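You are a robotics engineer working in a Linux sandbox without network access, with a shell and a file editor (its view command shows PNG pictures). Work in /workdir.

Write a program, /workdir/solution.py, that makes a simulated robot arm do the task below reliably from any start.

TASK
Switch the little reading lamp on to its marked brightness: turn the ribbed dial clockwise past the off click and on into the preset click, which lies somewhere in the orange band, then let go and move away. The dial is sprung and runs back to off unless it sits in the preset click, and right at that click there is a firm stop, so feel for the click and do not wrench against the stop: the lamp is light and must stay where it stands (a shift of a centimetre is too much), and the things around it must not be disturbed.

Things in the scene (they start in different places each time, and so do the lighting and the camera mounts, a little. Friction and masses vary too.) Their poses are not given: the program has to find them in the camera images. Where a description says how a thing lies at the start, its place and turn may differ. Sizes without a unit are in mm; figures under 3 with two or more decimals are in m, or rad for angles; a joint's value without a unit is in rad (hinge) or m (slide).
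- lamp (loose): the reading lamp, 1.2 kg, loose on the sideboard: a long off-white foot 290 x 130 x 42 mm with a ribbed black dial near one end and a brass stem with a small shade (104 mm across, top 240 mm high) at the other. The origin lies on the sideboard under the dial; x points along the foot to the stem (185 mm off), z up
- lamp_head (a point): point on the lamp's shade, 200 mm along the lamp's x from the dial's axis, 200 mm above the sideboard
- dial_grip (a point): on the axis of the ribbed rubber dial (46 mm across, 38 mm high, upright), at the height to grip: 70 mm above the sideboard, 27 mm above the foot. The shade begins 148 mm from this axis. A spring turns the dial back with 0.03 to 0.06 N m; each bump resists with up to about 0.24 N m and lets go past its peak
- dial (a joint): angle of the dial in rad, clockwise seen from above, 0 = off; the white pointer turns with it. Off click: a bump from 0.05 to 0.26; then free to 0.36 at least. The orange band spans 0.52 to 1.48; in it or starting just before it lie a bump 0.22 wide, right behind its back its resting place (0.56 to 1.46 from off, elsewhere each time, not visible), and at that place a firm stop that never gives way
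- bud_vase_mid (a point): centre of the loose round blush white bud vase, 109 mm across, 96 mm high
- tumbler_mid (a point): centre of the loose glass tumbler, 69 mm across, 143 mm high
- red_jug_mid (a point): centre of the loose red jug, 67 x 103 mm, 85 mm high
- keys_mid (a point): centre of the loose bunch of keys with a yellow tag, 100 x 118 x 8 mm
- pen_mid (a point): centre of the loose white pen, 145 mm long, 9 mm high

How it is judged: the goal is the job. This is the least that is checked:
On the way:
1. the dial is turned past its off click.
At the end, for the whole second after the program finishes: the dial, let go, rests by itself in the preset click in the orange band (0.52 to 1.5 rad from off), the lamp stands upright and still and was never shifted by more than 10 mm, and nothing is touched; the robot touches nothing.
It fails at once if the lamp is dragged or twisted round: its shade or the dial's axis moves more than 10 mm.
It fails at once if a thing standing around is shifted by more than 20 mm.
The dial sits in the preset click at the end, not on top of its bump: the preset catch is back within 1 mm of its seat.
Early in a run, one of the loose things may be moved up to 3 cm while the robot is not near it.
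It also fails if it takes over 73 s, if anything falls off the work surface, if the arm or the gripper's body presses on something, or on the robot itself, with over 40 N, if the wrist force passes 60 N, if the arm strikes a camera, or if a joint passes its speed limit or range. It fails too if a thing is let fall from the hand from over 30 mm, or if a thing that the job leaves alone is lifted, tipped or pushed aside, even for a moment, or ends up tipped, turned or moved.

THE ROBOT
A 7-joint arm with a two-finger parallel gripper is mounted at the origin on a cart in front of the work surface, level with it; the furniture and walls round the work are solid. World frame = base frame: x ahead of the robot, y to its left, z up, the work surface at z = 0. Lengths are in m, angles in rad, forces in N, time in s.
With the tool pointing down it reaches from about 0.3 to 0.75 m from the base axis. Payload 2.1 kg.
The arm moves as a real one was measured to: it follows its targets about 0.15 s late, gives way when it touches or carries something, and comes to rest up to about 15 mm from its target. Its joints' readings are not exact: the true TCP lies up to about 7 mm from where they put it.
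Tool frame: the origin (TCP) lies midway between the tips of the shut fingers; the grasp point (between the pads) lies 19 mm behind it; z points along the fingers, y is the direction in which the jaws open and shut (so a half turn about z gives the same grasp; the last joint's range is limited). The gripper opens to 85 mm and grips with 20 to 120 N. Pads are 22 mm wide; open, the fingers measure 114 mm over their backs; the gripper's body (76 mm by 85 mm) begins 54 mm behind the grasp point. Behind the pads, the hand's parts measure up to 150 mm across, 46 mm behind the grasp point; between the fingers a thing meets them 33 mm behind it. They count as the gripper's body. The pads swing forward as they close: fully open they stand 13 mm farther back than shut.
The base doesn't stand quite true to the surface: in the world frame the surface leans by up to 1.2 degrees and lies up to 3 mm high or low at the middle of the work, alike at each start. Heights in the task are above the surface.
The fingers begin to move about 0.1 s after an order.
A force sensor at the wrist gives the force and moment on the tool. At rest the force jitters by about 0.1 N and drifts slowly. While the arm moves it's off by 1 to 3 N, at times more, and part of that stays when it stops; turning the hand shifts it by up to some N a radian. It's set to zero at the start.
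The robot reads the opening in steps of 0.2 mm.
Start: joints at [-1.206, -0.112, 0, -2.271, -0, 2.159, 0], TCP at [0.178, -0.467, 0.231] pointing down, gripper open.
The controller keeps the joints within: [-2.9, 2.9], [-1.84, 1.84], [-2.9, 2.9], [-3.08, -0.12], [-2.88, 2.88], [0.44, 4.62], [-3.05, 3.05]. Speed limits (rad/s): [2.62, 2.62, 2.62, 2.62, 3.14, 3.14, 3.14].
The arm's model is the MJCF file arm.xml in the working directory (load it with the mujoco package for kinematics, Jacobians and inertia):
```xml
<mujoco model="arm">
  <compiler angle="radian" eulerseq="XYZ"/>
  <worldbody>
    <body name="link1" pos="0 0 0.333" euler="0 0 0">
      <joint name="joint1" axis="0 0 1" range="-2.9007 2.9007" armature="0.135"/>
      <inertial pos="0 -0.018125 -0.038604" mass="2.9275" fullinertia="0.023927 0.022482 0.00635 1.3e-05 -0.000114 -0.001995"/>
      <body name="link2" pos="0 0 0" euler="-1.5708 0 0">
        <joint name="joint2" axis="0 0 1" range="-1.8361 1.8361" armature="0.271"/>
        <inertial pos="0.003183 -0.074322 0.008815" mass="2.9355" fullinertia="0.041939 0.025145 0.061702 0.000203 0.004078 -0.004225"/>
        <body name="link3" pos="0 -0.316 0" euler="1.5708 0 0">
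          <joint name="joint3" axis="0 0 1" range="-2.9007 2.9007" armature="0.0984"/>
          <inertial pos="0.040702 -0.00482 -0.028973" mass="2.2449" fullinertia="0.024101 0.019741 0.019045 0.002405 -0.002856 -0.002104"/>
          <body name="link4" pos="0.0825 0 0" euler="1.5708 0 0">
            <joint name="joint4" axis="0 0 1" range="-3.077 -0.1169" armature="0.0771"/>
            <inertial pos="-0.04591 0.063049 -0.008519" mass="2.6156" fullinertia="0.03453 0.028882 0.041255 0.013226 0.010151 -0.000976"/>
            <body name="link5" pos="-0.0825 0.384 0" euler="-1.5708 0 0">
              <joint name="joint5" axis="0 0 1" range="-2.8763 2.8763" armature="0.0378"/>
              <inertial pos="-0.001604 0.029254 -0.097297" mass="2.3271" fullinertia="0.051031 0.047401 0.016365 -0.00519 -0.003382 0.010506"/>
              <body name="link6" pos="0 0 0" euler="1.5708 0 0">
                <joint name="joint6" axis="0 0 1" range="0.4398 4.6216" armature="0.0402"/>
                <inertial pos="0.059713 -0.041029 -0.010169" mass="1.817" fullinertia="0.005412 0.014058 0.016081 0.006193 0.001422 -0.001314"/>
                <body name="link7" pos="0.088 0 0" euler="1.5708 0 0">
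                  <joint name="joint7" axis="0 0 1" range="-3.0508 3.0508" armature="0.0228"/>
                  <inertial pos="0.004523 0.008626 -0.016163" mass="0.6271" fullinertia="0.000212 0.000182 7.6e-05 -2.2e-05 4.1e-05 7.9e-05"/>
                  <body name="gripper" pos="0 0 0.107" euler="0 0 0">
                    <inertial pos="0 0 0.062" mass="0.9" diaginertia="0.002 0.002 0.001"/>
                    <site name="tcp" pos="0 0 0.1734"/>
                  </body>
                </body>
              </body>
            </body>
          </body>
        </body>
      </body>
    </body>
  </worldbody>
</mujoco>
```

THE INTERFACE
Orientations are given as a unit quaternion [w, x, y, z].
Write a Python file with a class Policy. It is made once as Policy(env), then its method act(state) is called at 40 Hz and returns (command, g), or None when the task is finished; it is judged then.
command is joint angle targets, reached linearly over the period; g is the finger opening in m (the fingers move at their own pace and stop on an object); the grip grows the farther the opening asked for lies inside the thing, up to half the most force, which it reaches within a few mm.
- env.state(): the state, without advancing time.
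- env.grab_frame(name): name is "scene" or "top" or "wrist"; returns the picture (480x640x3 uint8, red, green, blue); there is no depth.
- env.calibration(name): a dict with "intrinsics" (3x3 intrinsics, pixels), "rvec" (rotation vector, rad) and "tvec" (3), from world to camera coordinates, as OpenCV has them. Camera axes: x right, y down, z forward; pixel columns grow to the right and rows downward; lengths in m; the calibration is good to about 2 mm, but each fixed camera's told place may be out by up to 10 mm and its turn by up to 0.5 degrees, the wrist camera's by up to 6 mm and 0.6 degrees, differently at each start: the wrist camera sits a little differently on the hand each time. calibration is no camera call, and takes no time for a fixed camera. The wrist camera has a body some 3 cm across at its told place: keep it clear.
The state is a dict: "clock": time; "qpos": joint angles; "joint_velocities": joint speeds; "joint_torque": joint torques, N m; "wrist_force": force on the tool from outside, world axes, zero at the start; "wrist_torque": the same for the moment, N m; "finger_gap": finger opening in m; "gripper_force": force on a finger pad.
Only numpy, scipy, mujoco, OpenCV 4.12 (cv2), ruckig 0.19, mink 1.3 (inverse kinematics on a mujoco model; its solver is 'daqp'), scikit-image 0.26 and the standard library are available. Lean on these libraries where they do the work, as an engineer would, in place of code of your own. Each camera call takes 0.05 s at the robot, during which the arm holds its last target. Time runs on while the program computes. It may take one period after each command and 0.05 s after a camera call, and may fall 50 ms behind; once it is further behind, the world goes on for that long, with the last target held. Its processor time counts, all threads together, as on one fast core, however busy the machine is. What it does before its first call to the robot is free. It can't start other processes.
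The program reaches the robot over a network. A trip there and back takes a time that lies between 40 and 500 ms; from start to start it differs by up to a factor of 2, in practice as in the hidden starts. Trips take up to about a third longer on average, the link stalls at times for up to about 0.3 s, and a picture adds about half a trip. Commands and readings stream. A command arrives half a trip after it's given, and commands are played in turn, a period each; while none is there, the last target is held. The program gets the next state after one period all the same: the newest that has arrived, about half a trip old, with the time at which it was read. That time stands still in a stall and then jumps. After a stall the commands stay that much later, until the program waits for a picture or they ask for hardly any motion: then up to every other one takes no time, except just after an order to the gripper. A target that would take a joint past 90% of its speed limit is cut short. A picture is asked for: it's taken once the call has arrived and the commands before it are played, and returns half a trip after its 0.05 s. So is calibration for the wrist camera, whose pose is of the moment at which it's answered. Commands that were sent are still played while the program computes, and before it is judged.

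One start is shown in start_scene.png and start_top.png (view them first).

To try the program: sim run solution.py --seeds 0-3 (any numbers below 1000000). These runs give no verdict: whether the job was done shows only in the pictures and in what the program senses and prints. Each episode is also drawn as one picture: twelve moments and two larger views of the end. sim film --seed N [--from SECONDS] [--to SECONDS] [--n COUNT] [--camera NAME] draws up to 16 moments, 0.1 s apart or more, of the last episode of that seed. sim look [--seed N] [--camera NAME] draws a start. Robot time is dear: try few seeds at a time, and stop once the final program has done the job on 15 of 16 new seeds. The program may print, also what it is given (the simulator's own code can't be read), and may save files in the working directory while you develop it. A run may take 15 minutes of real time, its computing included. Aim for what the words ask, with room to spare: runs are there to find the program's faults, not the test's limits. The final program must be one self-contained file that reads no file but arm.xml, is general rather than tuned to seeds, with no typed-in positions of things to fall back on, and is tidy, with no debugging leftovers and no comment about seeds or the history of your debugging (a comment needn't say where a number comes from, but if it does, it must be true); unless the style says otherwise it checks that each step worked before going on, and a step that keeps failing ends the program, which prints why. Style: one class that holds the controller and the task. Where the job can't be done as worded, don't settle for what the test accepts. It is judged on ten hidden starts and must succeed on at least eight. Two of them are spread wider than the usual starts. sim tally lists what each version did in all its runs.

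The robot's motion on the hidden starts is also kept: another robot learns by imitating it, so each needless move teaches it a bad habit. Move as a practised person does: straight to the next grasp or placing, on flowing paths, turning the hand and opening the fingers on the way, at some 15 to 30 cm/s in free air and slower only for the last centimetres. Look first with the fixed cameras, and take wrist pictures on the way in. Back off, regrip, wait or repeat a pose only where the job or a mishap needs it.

View /workdir/start_scene.png

View /workdir/start_top.png

```bash
cd /workdir; ls -la; sim --help; cat arm.xml | head -5; nproc; python -V
```

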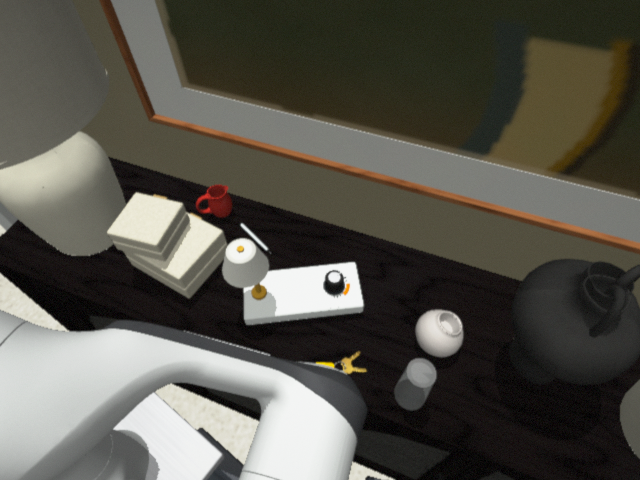

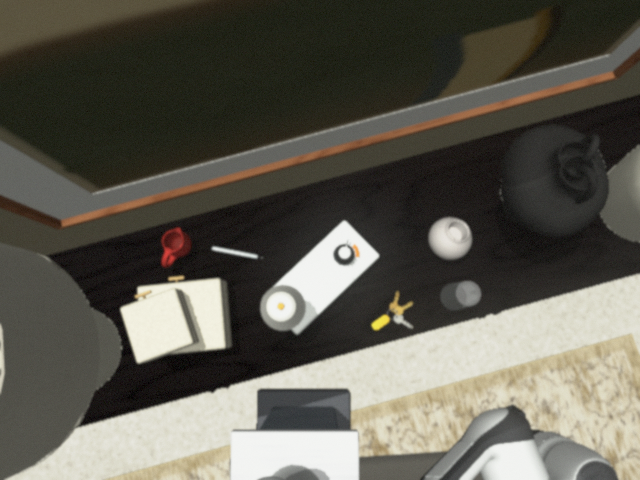

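```text
total 952
drwxr-xr-x  3 agent agent   4096 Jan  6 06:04 .
drwxr-xr-x 23 root  root    4096 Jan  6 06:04 ..
-rw-r--r--  1 agent agent   2521 Jan  1  1970 arm.xml
drwxr-xr-x  2 agent agent   4096 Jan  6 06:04 pics
-rw-r--r--  1 agent agent 469413 Jan  1  1970 start_scene.png
-rw-r--r--  1 agent agent 485733 Jan  1  1970 start_top.png
usage: sim [-h] {run,look,film,tally} ...

positional arguments:
  {run,look,film,tally}

options:
  -h, --help            show this help message and exit
<mujoco model="arm">
  <compiler angle="radian" eulerseq="XYZ"/>
  <worldbody>
    <body name="link1" pos="0 0 0.333" euler="0 0 0">
      <joint name="joint1" axis="0 0 1" range="-2.9007 2.9007" armature="0.135"/>
4
Python 3.13.15
```

```bash
cd /workdir; for c in run look film tally; do sim $c --help; done; ls pics; for s in 1 2 3; do sim look --seed $s; done
```

```text
usage: sim run [-h] [--seeds SEEDS] [--film] program

positional arguments:
  program

options:
  -h, --help     show this help message and exit
  --seeds SEEDS
  --film
usage: sim look [-h] [--seed SEED] [--camera CAMERA]

options:
  -h, --help       show this help message and exit
  --seed SEED
  --camera CAMERA
usage: sim film [-h] [--seed SEED] [--from START] [--to STOP] [--n N]
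                [--camera CAMERA]

options:
  -h, --help       show this help message and exit
  --seed SEED
  --from START
  --to STOP
  --n N
  --camera CAMERA
usage: sim tally [-h] [program]

positional arguments:
  program

options:
  -h, --help  show this help message and exit
picture: /workdir/pics/look_1.png
picture: /workdir/pics/look_2.png
picture: /workdir/pics/look_3.png
```

View /workdir/pics/look_1.png

View /workdir/pics/look_2.png

View /workdir/pics/look_3.png

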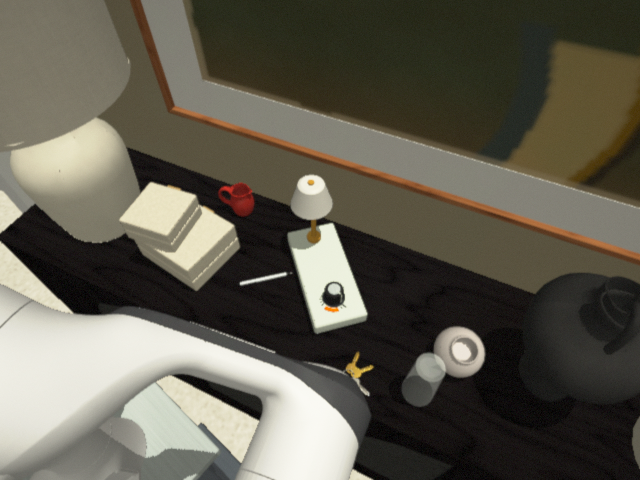

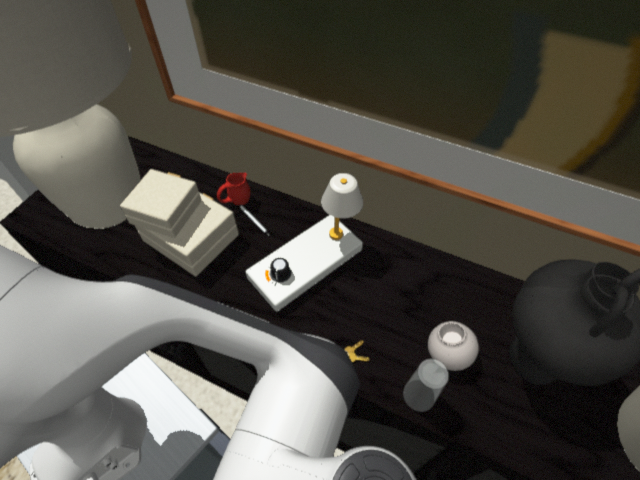

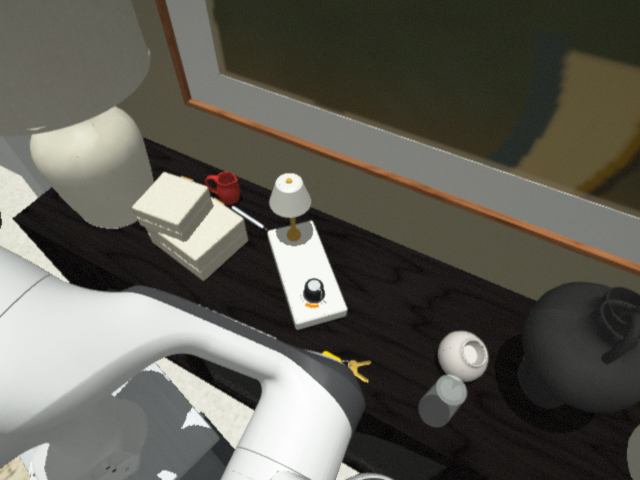

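```bash
cd /workdir; mkdir -p dev data; cat > dev/probe.py <<'E'
import numpy as np, pickle, time, os
class Policy:
    def __init__(s, env):
        s.env=env; d={}
        d['s0']=env.state()
        for n in ('top','scene','wrist'):
            d[n]=env.grab_frame(n); d[n+'_c']=env.calibration(n)
            print(n, env.state()['clock'], d[n+'_c'])
        print(d['s0'])
        k=len([f for f in os.listdir('data') if f.startswith('probe')])
        pickle.dump(d,open(f'data/probe_{int(time.time()*1000)}.pkl','wb'))
    def act(s, st): return None
E
sim run dev/probe.py --seeds 0-3; ls data; for s in 4 5 6 7 8 9 10 11 12; do sim look --seed $s --camera top; done; ls pics
```

```text
seed 0: ran (2.13 s)
  peaks (forces smoothed over 0.04 s; joint_speed as a share of its limit): {'wrist_N': 0.05, 'joint_speed': 0.0}
  printed:
    top 0.175 {'intrinsics': array([[552.75506707,   0.        , 305.40203193],
           [  0.        , 552.75506707, 243.84741764],
           [  0.        ,   0.        ,   1.        ]]), 'rvec': array([ 2.15241875, -2.15276061,  0.14478589]), 'tvec': array([-0.0345172 ,  0.61874104,  1.37298415])}
    scene 0.4167 {'intrinsics': array([[425.3264137 ,   0.        , 320.65593306],
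           [  0.        , 425.3264137 , 239.11438608],
           [  0.        ,   0.        ,   1.        ]]), 'rvec': array([ 2.29172488, -1.08777565,  0.33265466]), 'tvec': array([-0.41345993,  0.4099938 ,  0.87691964])}
    wrist 0.7667 {'intrinsics': array([[371.93872197,   0.        , 322.19625039],
           [  0.        , 371.93872197, 240.74209595],
           [  0.        ,   0.        ,   1.        ]]), 'rvec': array([-2.80406668, -0.51756642, -0.07735148]), 'tvec': array([ 0.0160704 , -0.5158383 ,  0.23314956])}
    {'clock': 0.0, 'qpos': array([-1.20600992e+00, -1.07817752e-01,  1.88040521e-05, -2.27011248e+00,
            1.29367758e-07,  2.15922195e+00,  1.84253589e-05]), 'joint_velocities': array([-0.0025689 , -0.00149447, -0.00224192, -0.0002244 ,  0.00100676,
            0.00403622,  0.00029593]), 'joint_torque': array([ -0.22518623, -27.60558309,  -0.30836302,  23.29359237,
             0.65979833,   2.5035426 ,  -0.03227941]), 'wrist_force': array([0., 0., 0.]), 'wrist_torque': array([-0.00170759, -0.00110453, -0.00256848]), 'gripper_force': 0.0, 'finger_gap': 0.085332}
seed 1: ran (2.08 s)
  peaks (forces smoothed over 0.04 s; joint_speed as a share of its limit): {'wrist_N': 0.05, 'joint_speed': 0.0}
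  printed:
    top 0.1667 {'intrinsics': array([[552.75506707,   0.        , 305.40203193],
           [  0.        , 552.75506707, 243.84741764],
           [  0.        ,   0.        ,   1.        ]]), 'rvec': array([ 2.14536895, -2.18660303,  0.12074332]), 'tvec': array([-0.03600849,  0.58011899,  1.38037085])}
    scene 0.3917 {'intrinsics': array([[425.3264137 ,   0.        , 320.65593306],
           [  0.        , 425.3264137 , 239.11438608],
           [  0.        ,   0.        ,   1.        ]]), 'rvec': array([ 2.29187263, -1.06113125,  0.35957473]), 'tvec': array([-0.42722479,  0.43474979,  0.84974529])}
    wrist 0.725 {'intrinsics': array([[371.93872197,   0.        , 322.19625039],
           [  0.        , 371.93872197, 240.74209595],
           [  0.        ,   0.        ,   1.        ]]), 'rvec': array([-2.80406686, -0.51756627, -0.07735159]), 'tvec': array([ 0.01606974, -0.51583986,  0.23315572])}
    {'clock': 0.0, 'qpos': array([-1.20599809e+00, -1.07806910e-01,  2.30658395e-06, -2.27012426e+00,
            3.47109246e-06,  2.15925324e+00, -4.95676592e-06]), 'joint_velocities': array([-0.00219436, -0.0005433 ,  0.00264458,  0.00199131,  0.00132826,
            0.0020921 ,  0.0010297 ]), 'joint_torque': array([ -0.22071501, -27.57231303,  -0.29236889,  23.33319666,
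             0.68943489,   2.51632064,  -0.03280033]), 'wrist_force': array([0., 0., 0.]), 'wrist_torque': array([ 0.0025346 , -0.00579906,  0.00171571]), 'gripper_force': 0.0, 'finger_gap': 0.085332}
seed 2: ran (2.18 s)
  peaks (forces smoothed over 0.04 s; joint_speed as a share of its limit): {'wrist_N': 0.05, 'joint_speed': 0.0}
  printed:
    top 0.175 {'intrinsics': array([[552.75506707,   0.        , 305.40203193],
           [  0.        , 552.75506707, 243.84741764],
           [  0.        ,   0.        ,   1.        ]]), 'rvec': array([ 2.11713995, -2.18249067,  0.13476848]), 'tvec': array([-0.02709281,  0.6055191 ,  1.40162339])}
    scene 0.4083 {'intrinsics': array([[425.3264137 ,   0.        , 320.65593306],
           [  0.        , 425.3264137 , 239.11438608],
           [  0.        ,   0.        ,   1.        ]]), 'rvec': array([ 2.3062433 , -1.05951336,  0.3548959 ]), 'tvec': array([-0.4258299 ,  0.40181976,  0.87734618])}
    wrist 0.8167 {'intrinsics': array([[371.93872197,   0.        , 322.19625039],
           [  0.        , 371.93872197, 240.74209595],
           [  0.        ,   0.        ,   1.        ]]), 'rvec': array([-2.80406677, -0.51756629, -0.07735138]), 'tvec': array([ 0.01606655, -0.51584936,  0.23316194])}
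    {'clock': 0.0, 'qpos': array([-1.20598217e+00, -1.07806505e-01,  9.91492239e-06, -2.27011358e+00,
           -9.39925960e-06,  2.15926273e+00,  2.92697362e-06]), 'joint_velocities': array([ 0.00158893,  0.0004786 ,  0.00141414, -0.00209162,  0.00101208,
            0.00078525,  0.00023799]), 'joint_torque': array([ -0.22578643, -27.60285118,  -0.34209364,  23.29322947,
             0.66891303,   2.50580059,  -0.06826625]), 'wrist_force': array([0., 0., 0.]), 'wrist_torque': array([ 0.00063833,  0.00333021, -0.00181376]), 'gripper_force': 0.0, 'finger_gap': 0.085332}
seed 3: ran (1.96 s)
  peaks (forces smoothed over 0.04 s; joint_speed as a share of its limit): {'wrist_N': 0.05, 'joint_speed': 0.0}
  printed:
    top 0.1417 {'intrinsics': array([[552.75506707,   0.        , 305.40203193],
           [  0.        , 552.75506707, 243.84741764],
           [  0.        ,   0.        ,   1.        ]]), 'rvec': array([ 2.14681205, -2.17368334,  0.12398959]), 'tvec': array([-0.04305771,  0.59761549,  1.40300484])}
    scene 0.325 {'intrinsics': array([[425.3264137 ,   0.        , 320.65593306],
           [  0.        , 425.3264137 , 239.11438608],
           [  0.        ,   0.        ,   1.        ]]), 'rvec': array([ 2.33064708, -0.99332513,  0.36242147]), 'tvec': array([-0.43312704,  0.40103758,  0.87431219])}
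    wrist 0.6167 {'intrinsics': array([[371.93872197,   0.        , 322.19625039],
           [  0.        , 371.93872197, 240.74209595],
           [  0.        ,   0.        ,   1.        ]]), 'rvec': array([-2.8040668 , -0.5175661 , -0.07735147]), 'tvec': array([ 0.01606901, -0.51584195,  0.23315248])}
    {'clock': 0.0, 'qpos': array([-1.20599364e+00, -1.07808634e-01, -1.90044019e-06, -2.27011493e+00,
            1.93925174e-05,  2.15924701e+00,  6.65719209e-06]), 'joint_velocities': array([ 2.52001602e-04,  9.84092001e-04, -6.26202672e-04, -1.49528433e-03,
           -2.28779882e-04, -1.41040319e-03, -9.60166560e-05]), 'joint_torque': array([-1.92008637e-01, -2.75886437e+01, -3.24723700e-01,  2.32628455e+01,
            6.68048064e-01,  2.52511138e+00, -2.58567222e-02]), 'wrist_force': array([0., 0., 0.]), 'wrist_torque': array([-0.00168689, -0.00234508, -0.00358603]), 'gripper_force': 0.0, 'finger_gap': 0.085332}
4 run
probe_1799215533844.pkl
probe_1799215533920.pkl
probe_1799215534403.pkl
probe_1799215535322.pkl
picture: /workdir/pics/look_4.png
picture: /workdir/pics/look_5.png
picture: /workdir/pics/look_6.png
picture: /workdir/pics/look_7.png
picture: /workdir/pics/look_8.png
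picture: /workdir/pics/look_9.png
picture: /workdir/pics/look_10.png
picture: /workdir/pics/look_11.png
picture: /workdir/pics/look_12.png
look_1.png
look_10.png
look_11.png
look_12.png
look_2.png
look_3.png
look_4.png
look_5.png
look_6.png
look_7.png
look_8.png
look_9.png
```

```bash
cd /workdir; cat > dev/m.py <<'E'
import cv2,numpy as np,pickle,glob,mujoco
ims=[cv2.imread(f'pics/look_{s}.png')[100:420,80:560] for s in range(4,13)]
cv2.imwrite('dev/a.png',np.vstack([np.hstack(ims[i:i+3]) for i in (0,3,6)]))
m=mujoco.MjModel.from_xml_path('arm.xml');D=mujoco.MjData(m)
rows=[]
for f in sorted(glob.glob('data/probe*')):
    d=pickle.load(open(f,'rb'))
    for n in ('top','scene','wrist'):
        c=d[n+'_c'];R=cv2.Rodrigues(c['rvec'])[0];print(n,-R.T@c['tvec'],R[2])
    D.qpos[:]=d['s0']['qpos'];mujoco.mj_kinematics(m,D)
    Rt=D.site_xmat[0].reshape(3,3);p=D.site_xpos[0]
    print(p,Rt);print('cam in tool',Rt.T@(-R.T@c['tvec']-p),Rt.T@R.T)
    rows.append(np.hstack([d['top'],d['wrist']]))
cv2.imwrite('dev/b.png',np.vstack(rows[:2])[...,::-1])
E
python dev/m.py
```

View /workdir/dev/a.png

View /workdir/dev/b.png

```text
top [ 0.42521438 -0.04276208  1.43548684] [ 0.10913438 -0.00303273 -0.99402238]
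scene [ 0.14587779 -0.43622575  0.93916038] [ 0.46341457  0.39289082 -0.7942819 ]
wrist [ 0.13696449 -0.40381107  0.37267671] [ 0.10393763 -0.27062537 -0.95705741]
[ 0.17835748 -0.46702135  0.22972898] [[ 3.56764859e-01 -9.34193588e-01 -1.08387153e-03]
 [-9.34189192e-01 -3.56766505e-01  2.86601418e-03]
 [-3.06410113e-03 -9.95207806e-06 -9.99995306e-01]]
cam in tool [-0.07425593  0.01611633 -0.14272104] [[-3.13377256e-04  9.56164742e-01  2.92829112e-01]
 [-9.99999842e-01 -1.62895465e-04 -5.38274031e-04]
 [-4.66978115e-04 -2.92829234e-01  9.56164641e-01]]
top [ 0.42957339 -0.05240191  1.46292226] [ 0.11646522  0.00133121 -0.99319388]
scene [ 0.13280732 -0.440286    0.94940109] [ 0.45011473  0.39995091 -0.79839589]
wrist [ 0.13696619 -0.40381354  0.37267425] [ 0.10393755 -0.27062548 -0.95705738]
[ 0.17836124 -0.46702248  0.22973351] [[ 3.56746009e-01 -9.34200804e-01 -1.06935850e-03]
 [-9.34196407e-01 -3.56747611e-01  2.86639915e-03]
 [-3.05928348e-03 -2.35855846e-05 -9.99995320e-01]]
cam in tool [-0.07425438  0.01611828 -0.14271463] [[-3.33438057e-04  9.56166127e-01  2.92824565e-01]
 [-9.99999842e-01 -1.86111422e-04 -5.30981978e-04]
 [-4.53208986e-04 -2.92824696e-01  9.56166038e-01]]
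top [ 0.41474476 -0.05223022  1.46873902] [ 0.13158312  0.00468098 -0.99129409]
scene [ 0.12198708 -0.45286127  0.94475519] [ 0.45515382  0.38719353 -0.80182054]
wrist [ 0.13697011 -0.4038167   0.37268545] [ 0.10393751 -0.27062549 -0.95705739]
[ 0.17836871 -0.46702473  0.22973442] [[ 3.56786128e-01 -9.34185461e-01 -1.08765531e-03]
 [-9.34181134e-01 -3.56787786e-01  2.84341987e-03]
 [-3.04434363e-03  1.57430887e-06 -9.99995366e-01]]
cam in tool [-0.07425339  0.01612234 -0.14272561] [[-2.90625421e-04  9.56170511e-01  2.92810297e-01]
 [-9.99999843e-01 -1.37800001e-04 -5.42552906e-04]
 [-4.78423830e-04 -2.92810409e-01  9.56170401e-01]]
top [ 0.430328   -0.03358849  1.44319334] [ 1.33207508e-01 -7.26085696e-04 -9.91087904e-01]
scene [ 0.12796814 -0.45577998  0.94017065] [ 0.44777862  0.39177262 -0.80374656]
wrist [ 0.13696404 -0.4038115   0.37267042] [ 0.1039376  -0.27062552 -0.95705737]
[ 0.17835792 -0.46701835  0.22973699] [[ 3.56749005e-01 -9.34199634e-01 -1.09123429e-03]
 [-9.34195218e-01 -3.56750674e-01  2.87248699e-03]
 [-3.07277486e-03 -5.33102150e-06 -9.99995279e-01]]
cam in tool [-0.07425396  0.0161203  -0.14270603] [[-3.30447000e-04  9.56162159e-01  2.92837526e-01]
 [-9.99999834e-01 -1.77909343e-04 -5.47528064e-04]
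 [-4.71427084e-04 -2.92837658e-01  9.56162059e-01]]
```

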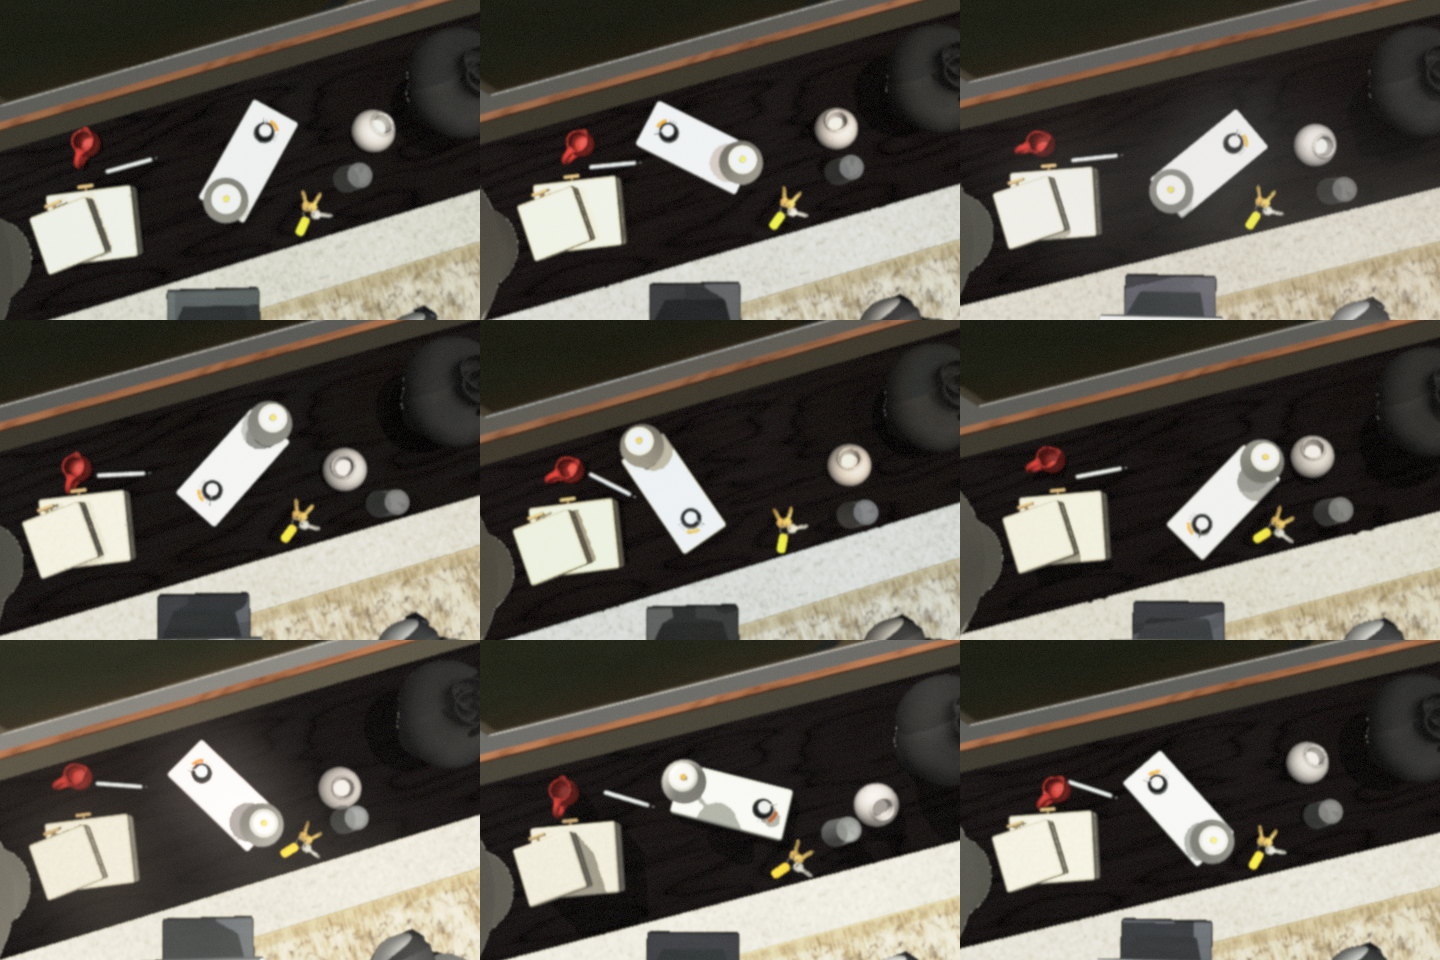

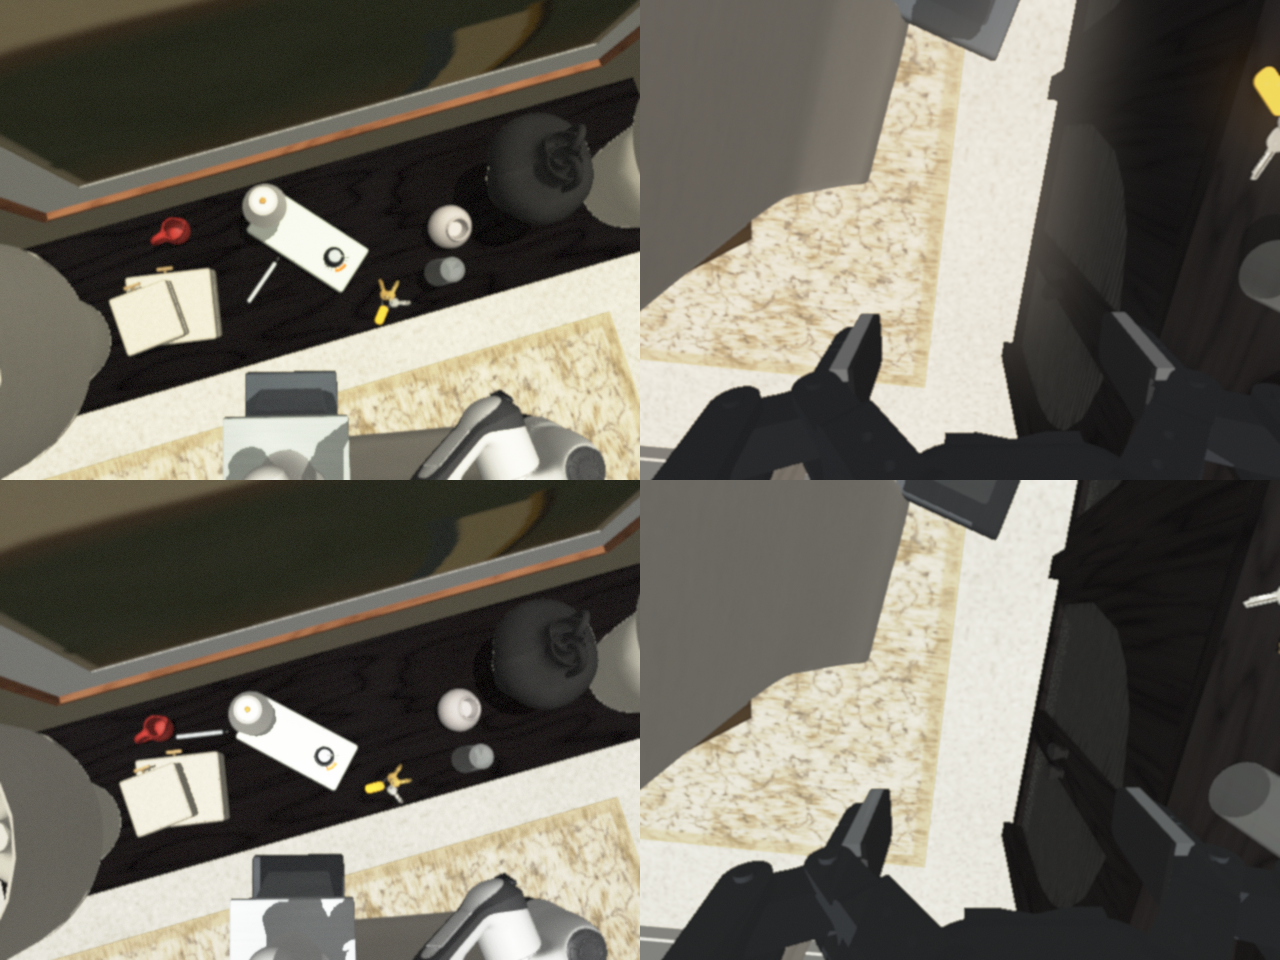

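```bash
cd /workdir; cat > dev/m2.py <<'E'
import cv2,numpy as np,pickle,glob
def rect(img,c,z,x0,x1,y0,y1,s):
    R=cv2.Rodrigues(c['rvec'])[0];K=c['intrinsics'];t=c['tvec']
    H=K@np.c_[R[:,0],R[:,1],R[:,2]*z+t]@np.array([[0,-s,x1],[-s,0,y1],[0,0,1]])
    return cv2.warpPerspective(img,H,(int((y1-y0)/s),int((x1-x0)/s)),flags=cv2.WARP_INVERSE_MAP|cv2.INTER_CUBIC)
o=[]
for f in sorted(glob.glob('data/probe*')):
    d=pickle.load(open(f,'rb'))
    im=rect(d['top'],d['top_c'],0.042,0.25,0.85,-0.4,0.4,0.001)
    for x in np.arange(.3,.85,.1): cv2.line(im,(0,int((.85-x)*1000)),(15,int((.85-x)*1000)),(0,255,0)); cv2.putText(im,f'{x:.1f}',(18,int((.85-x)*1000)),0,.5,(0,255,0))
    o.append(im)
cv2.imwrite('dev/a.png',np.vstack([np.hstack(o[:2]),np.hstack(o[2:])])[...,::-1])
E
python dev/m2.py
```

View /workdir/dev/a.png

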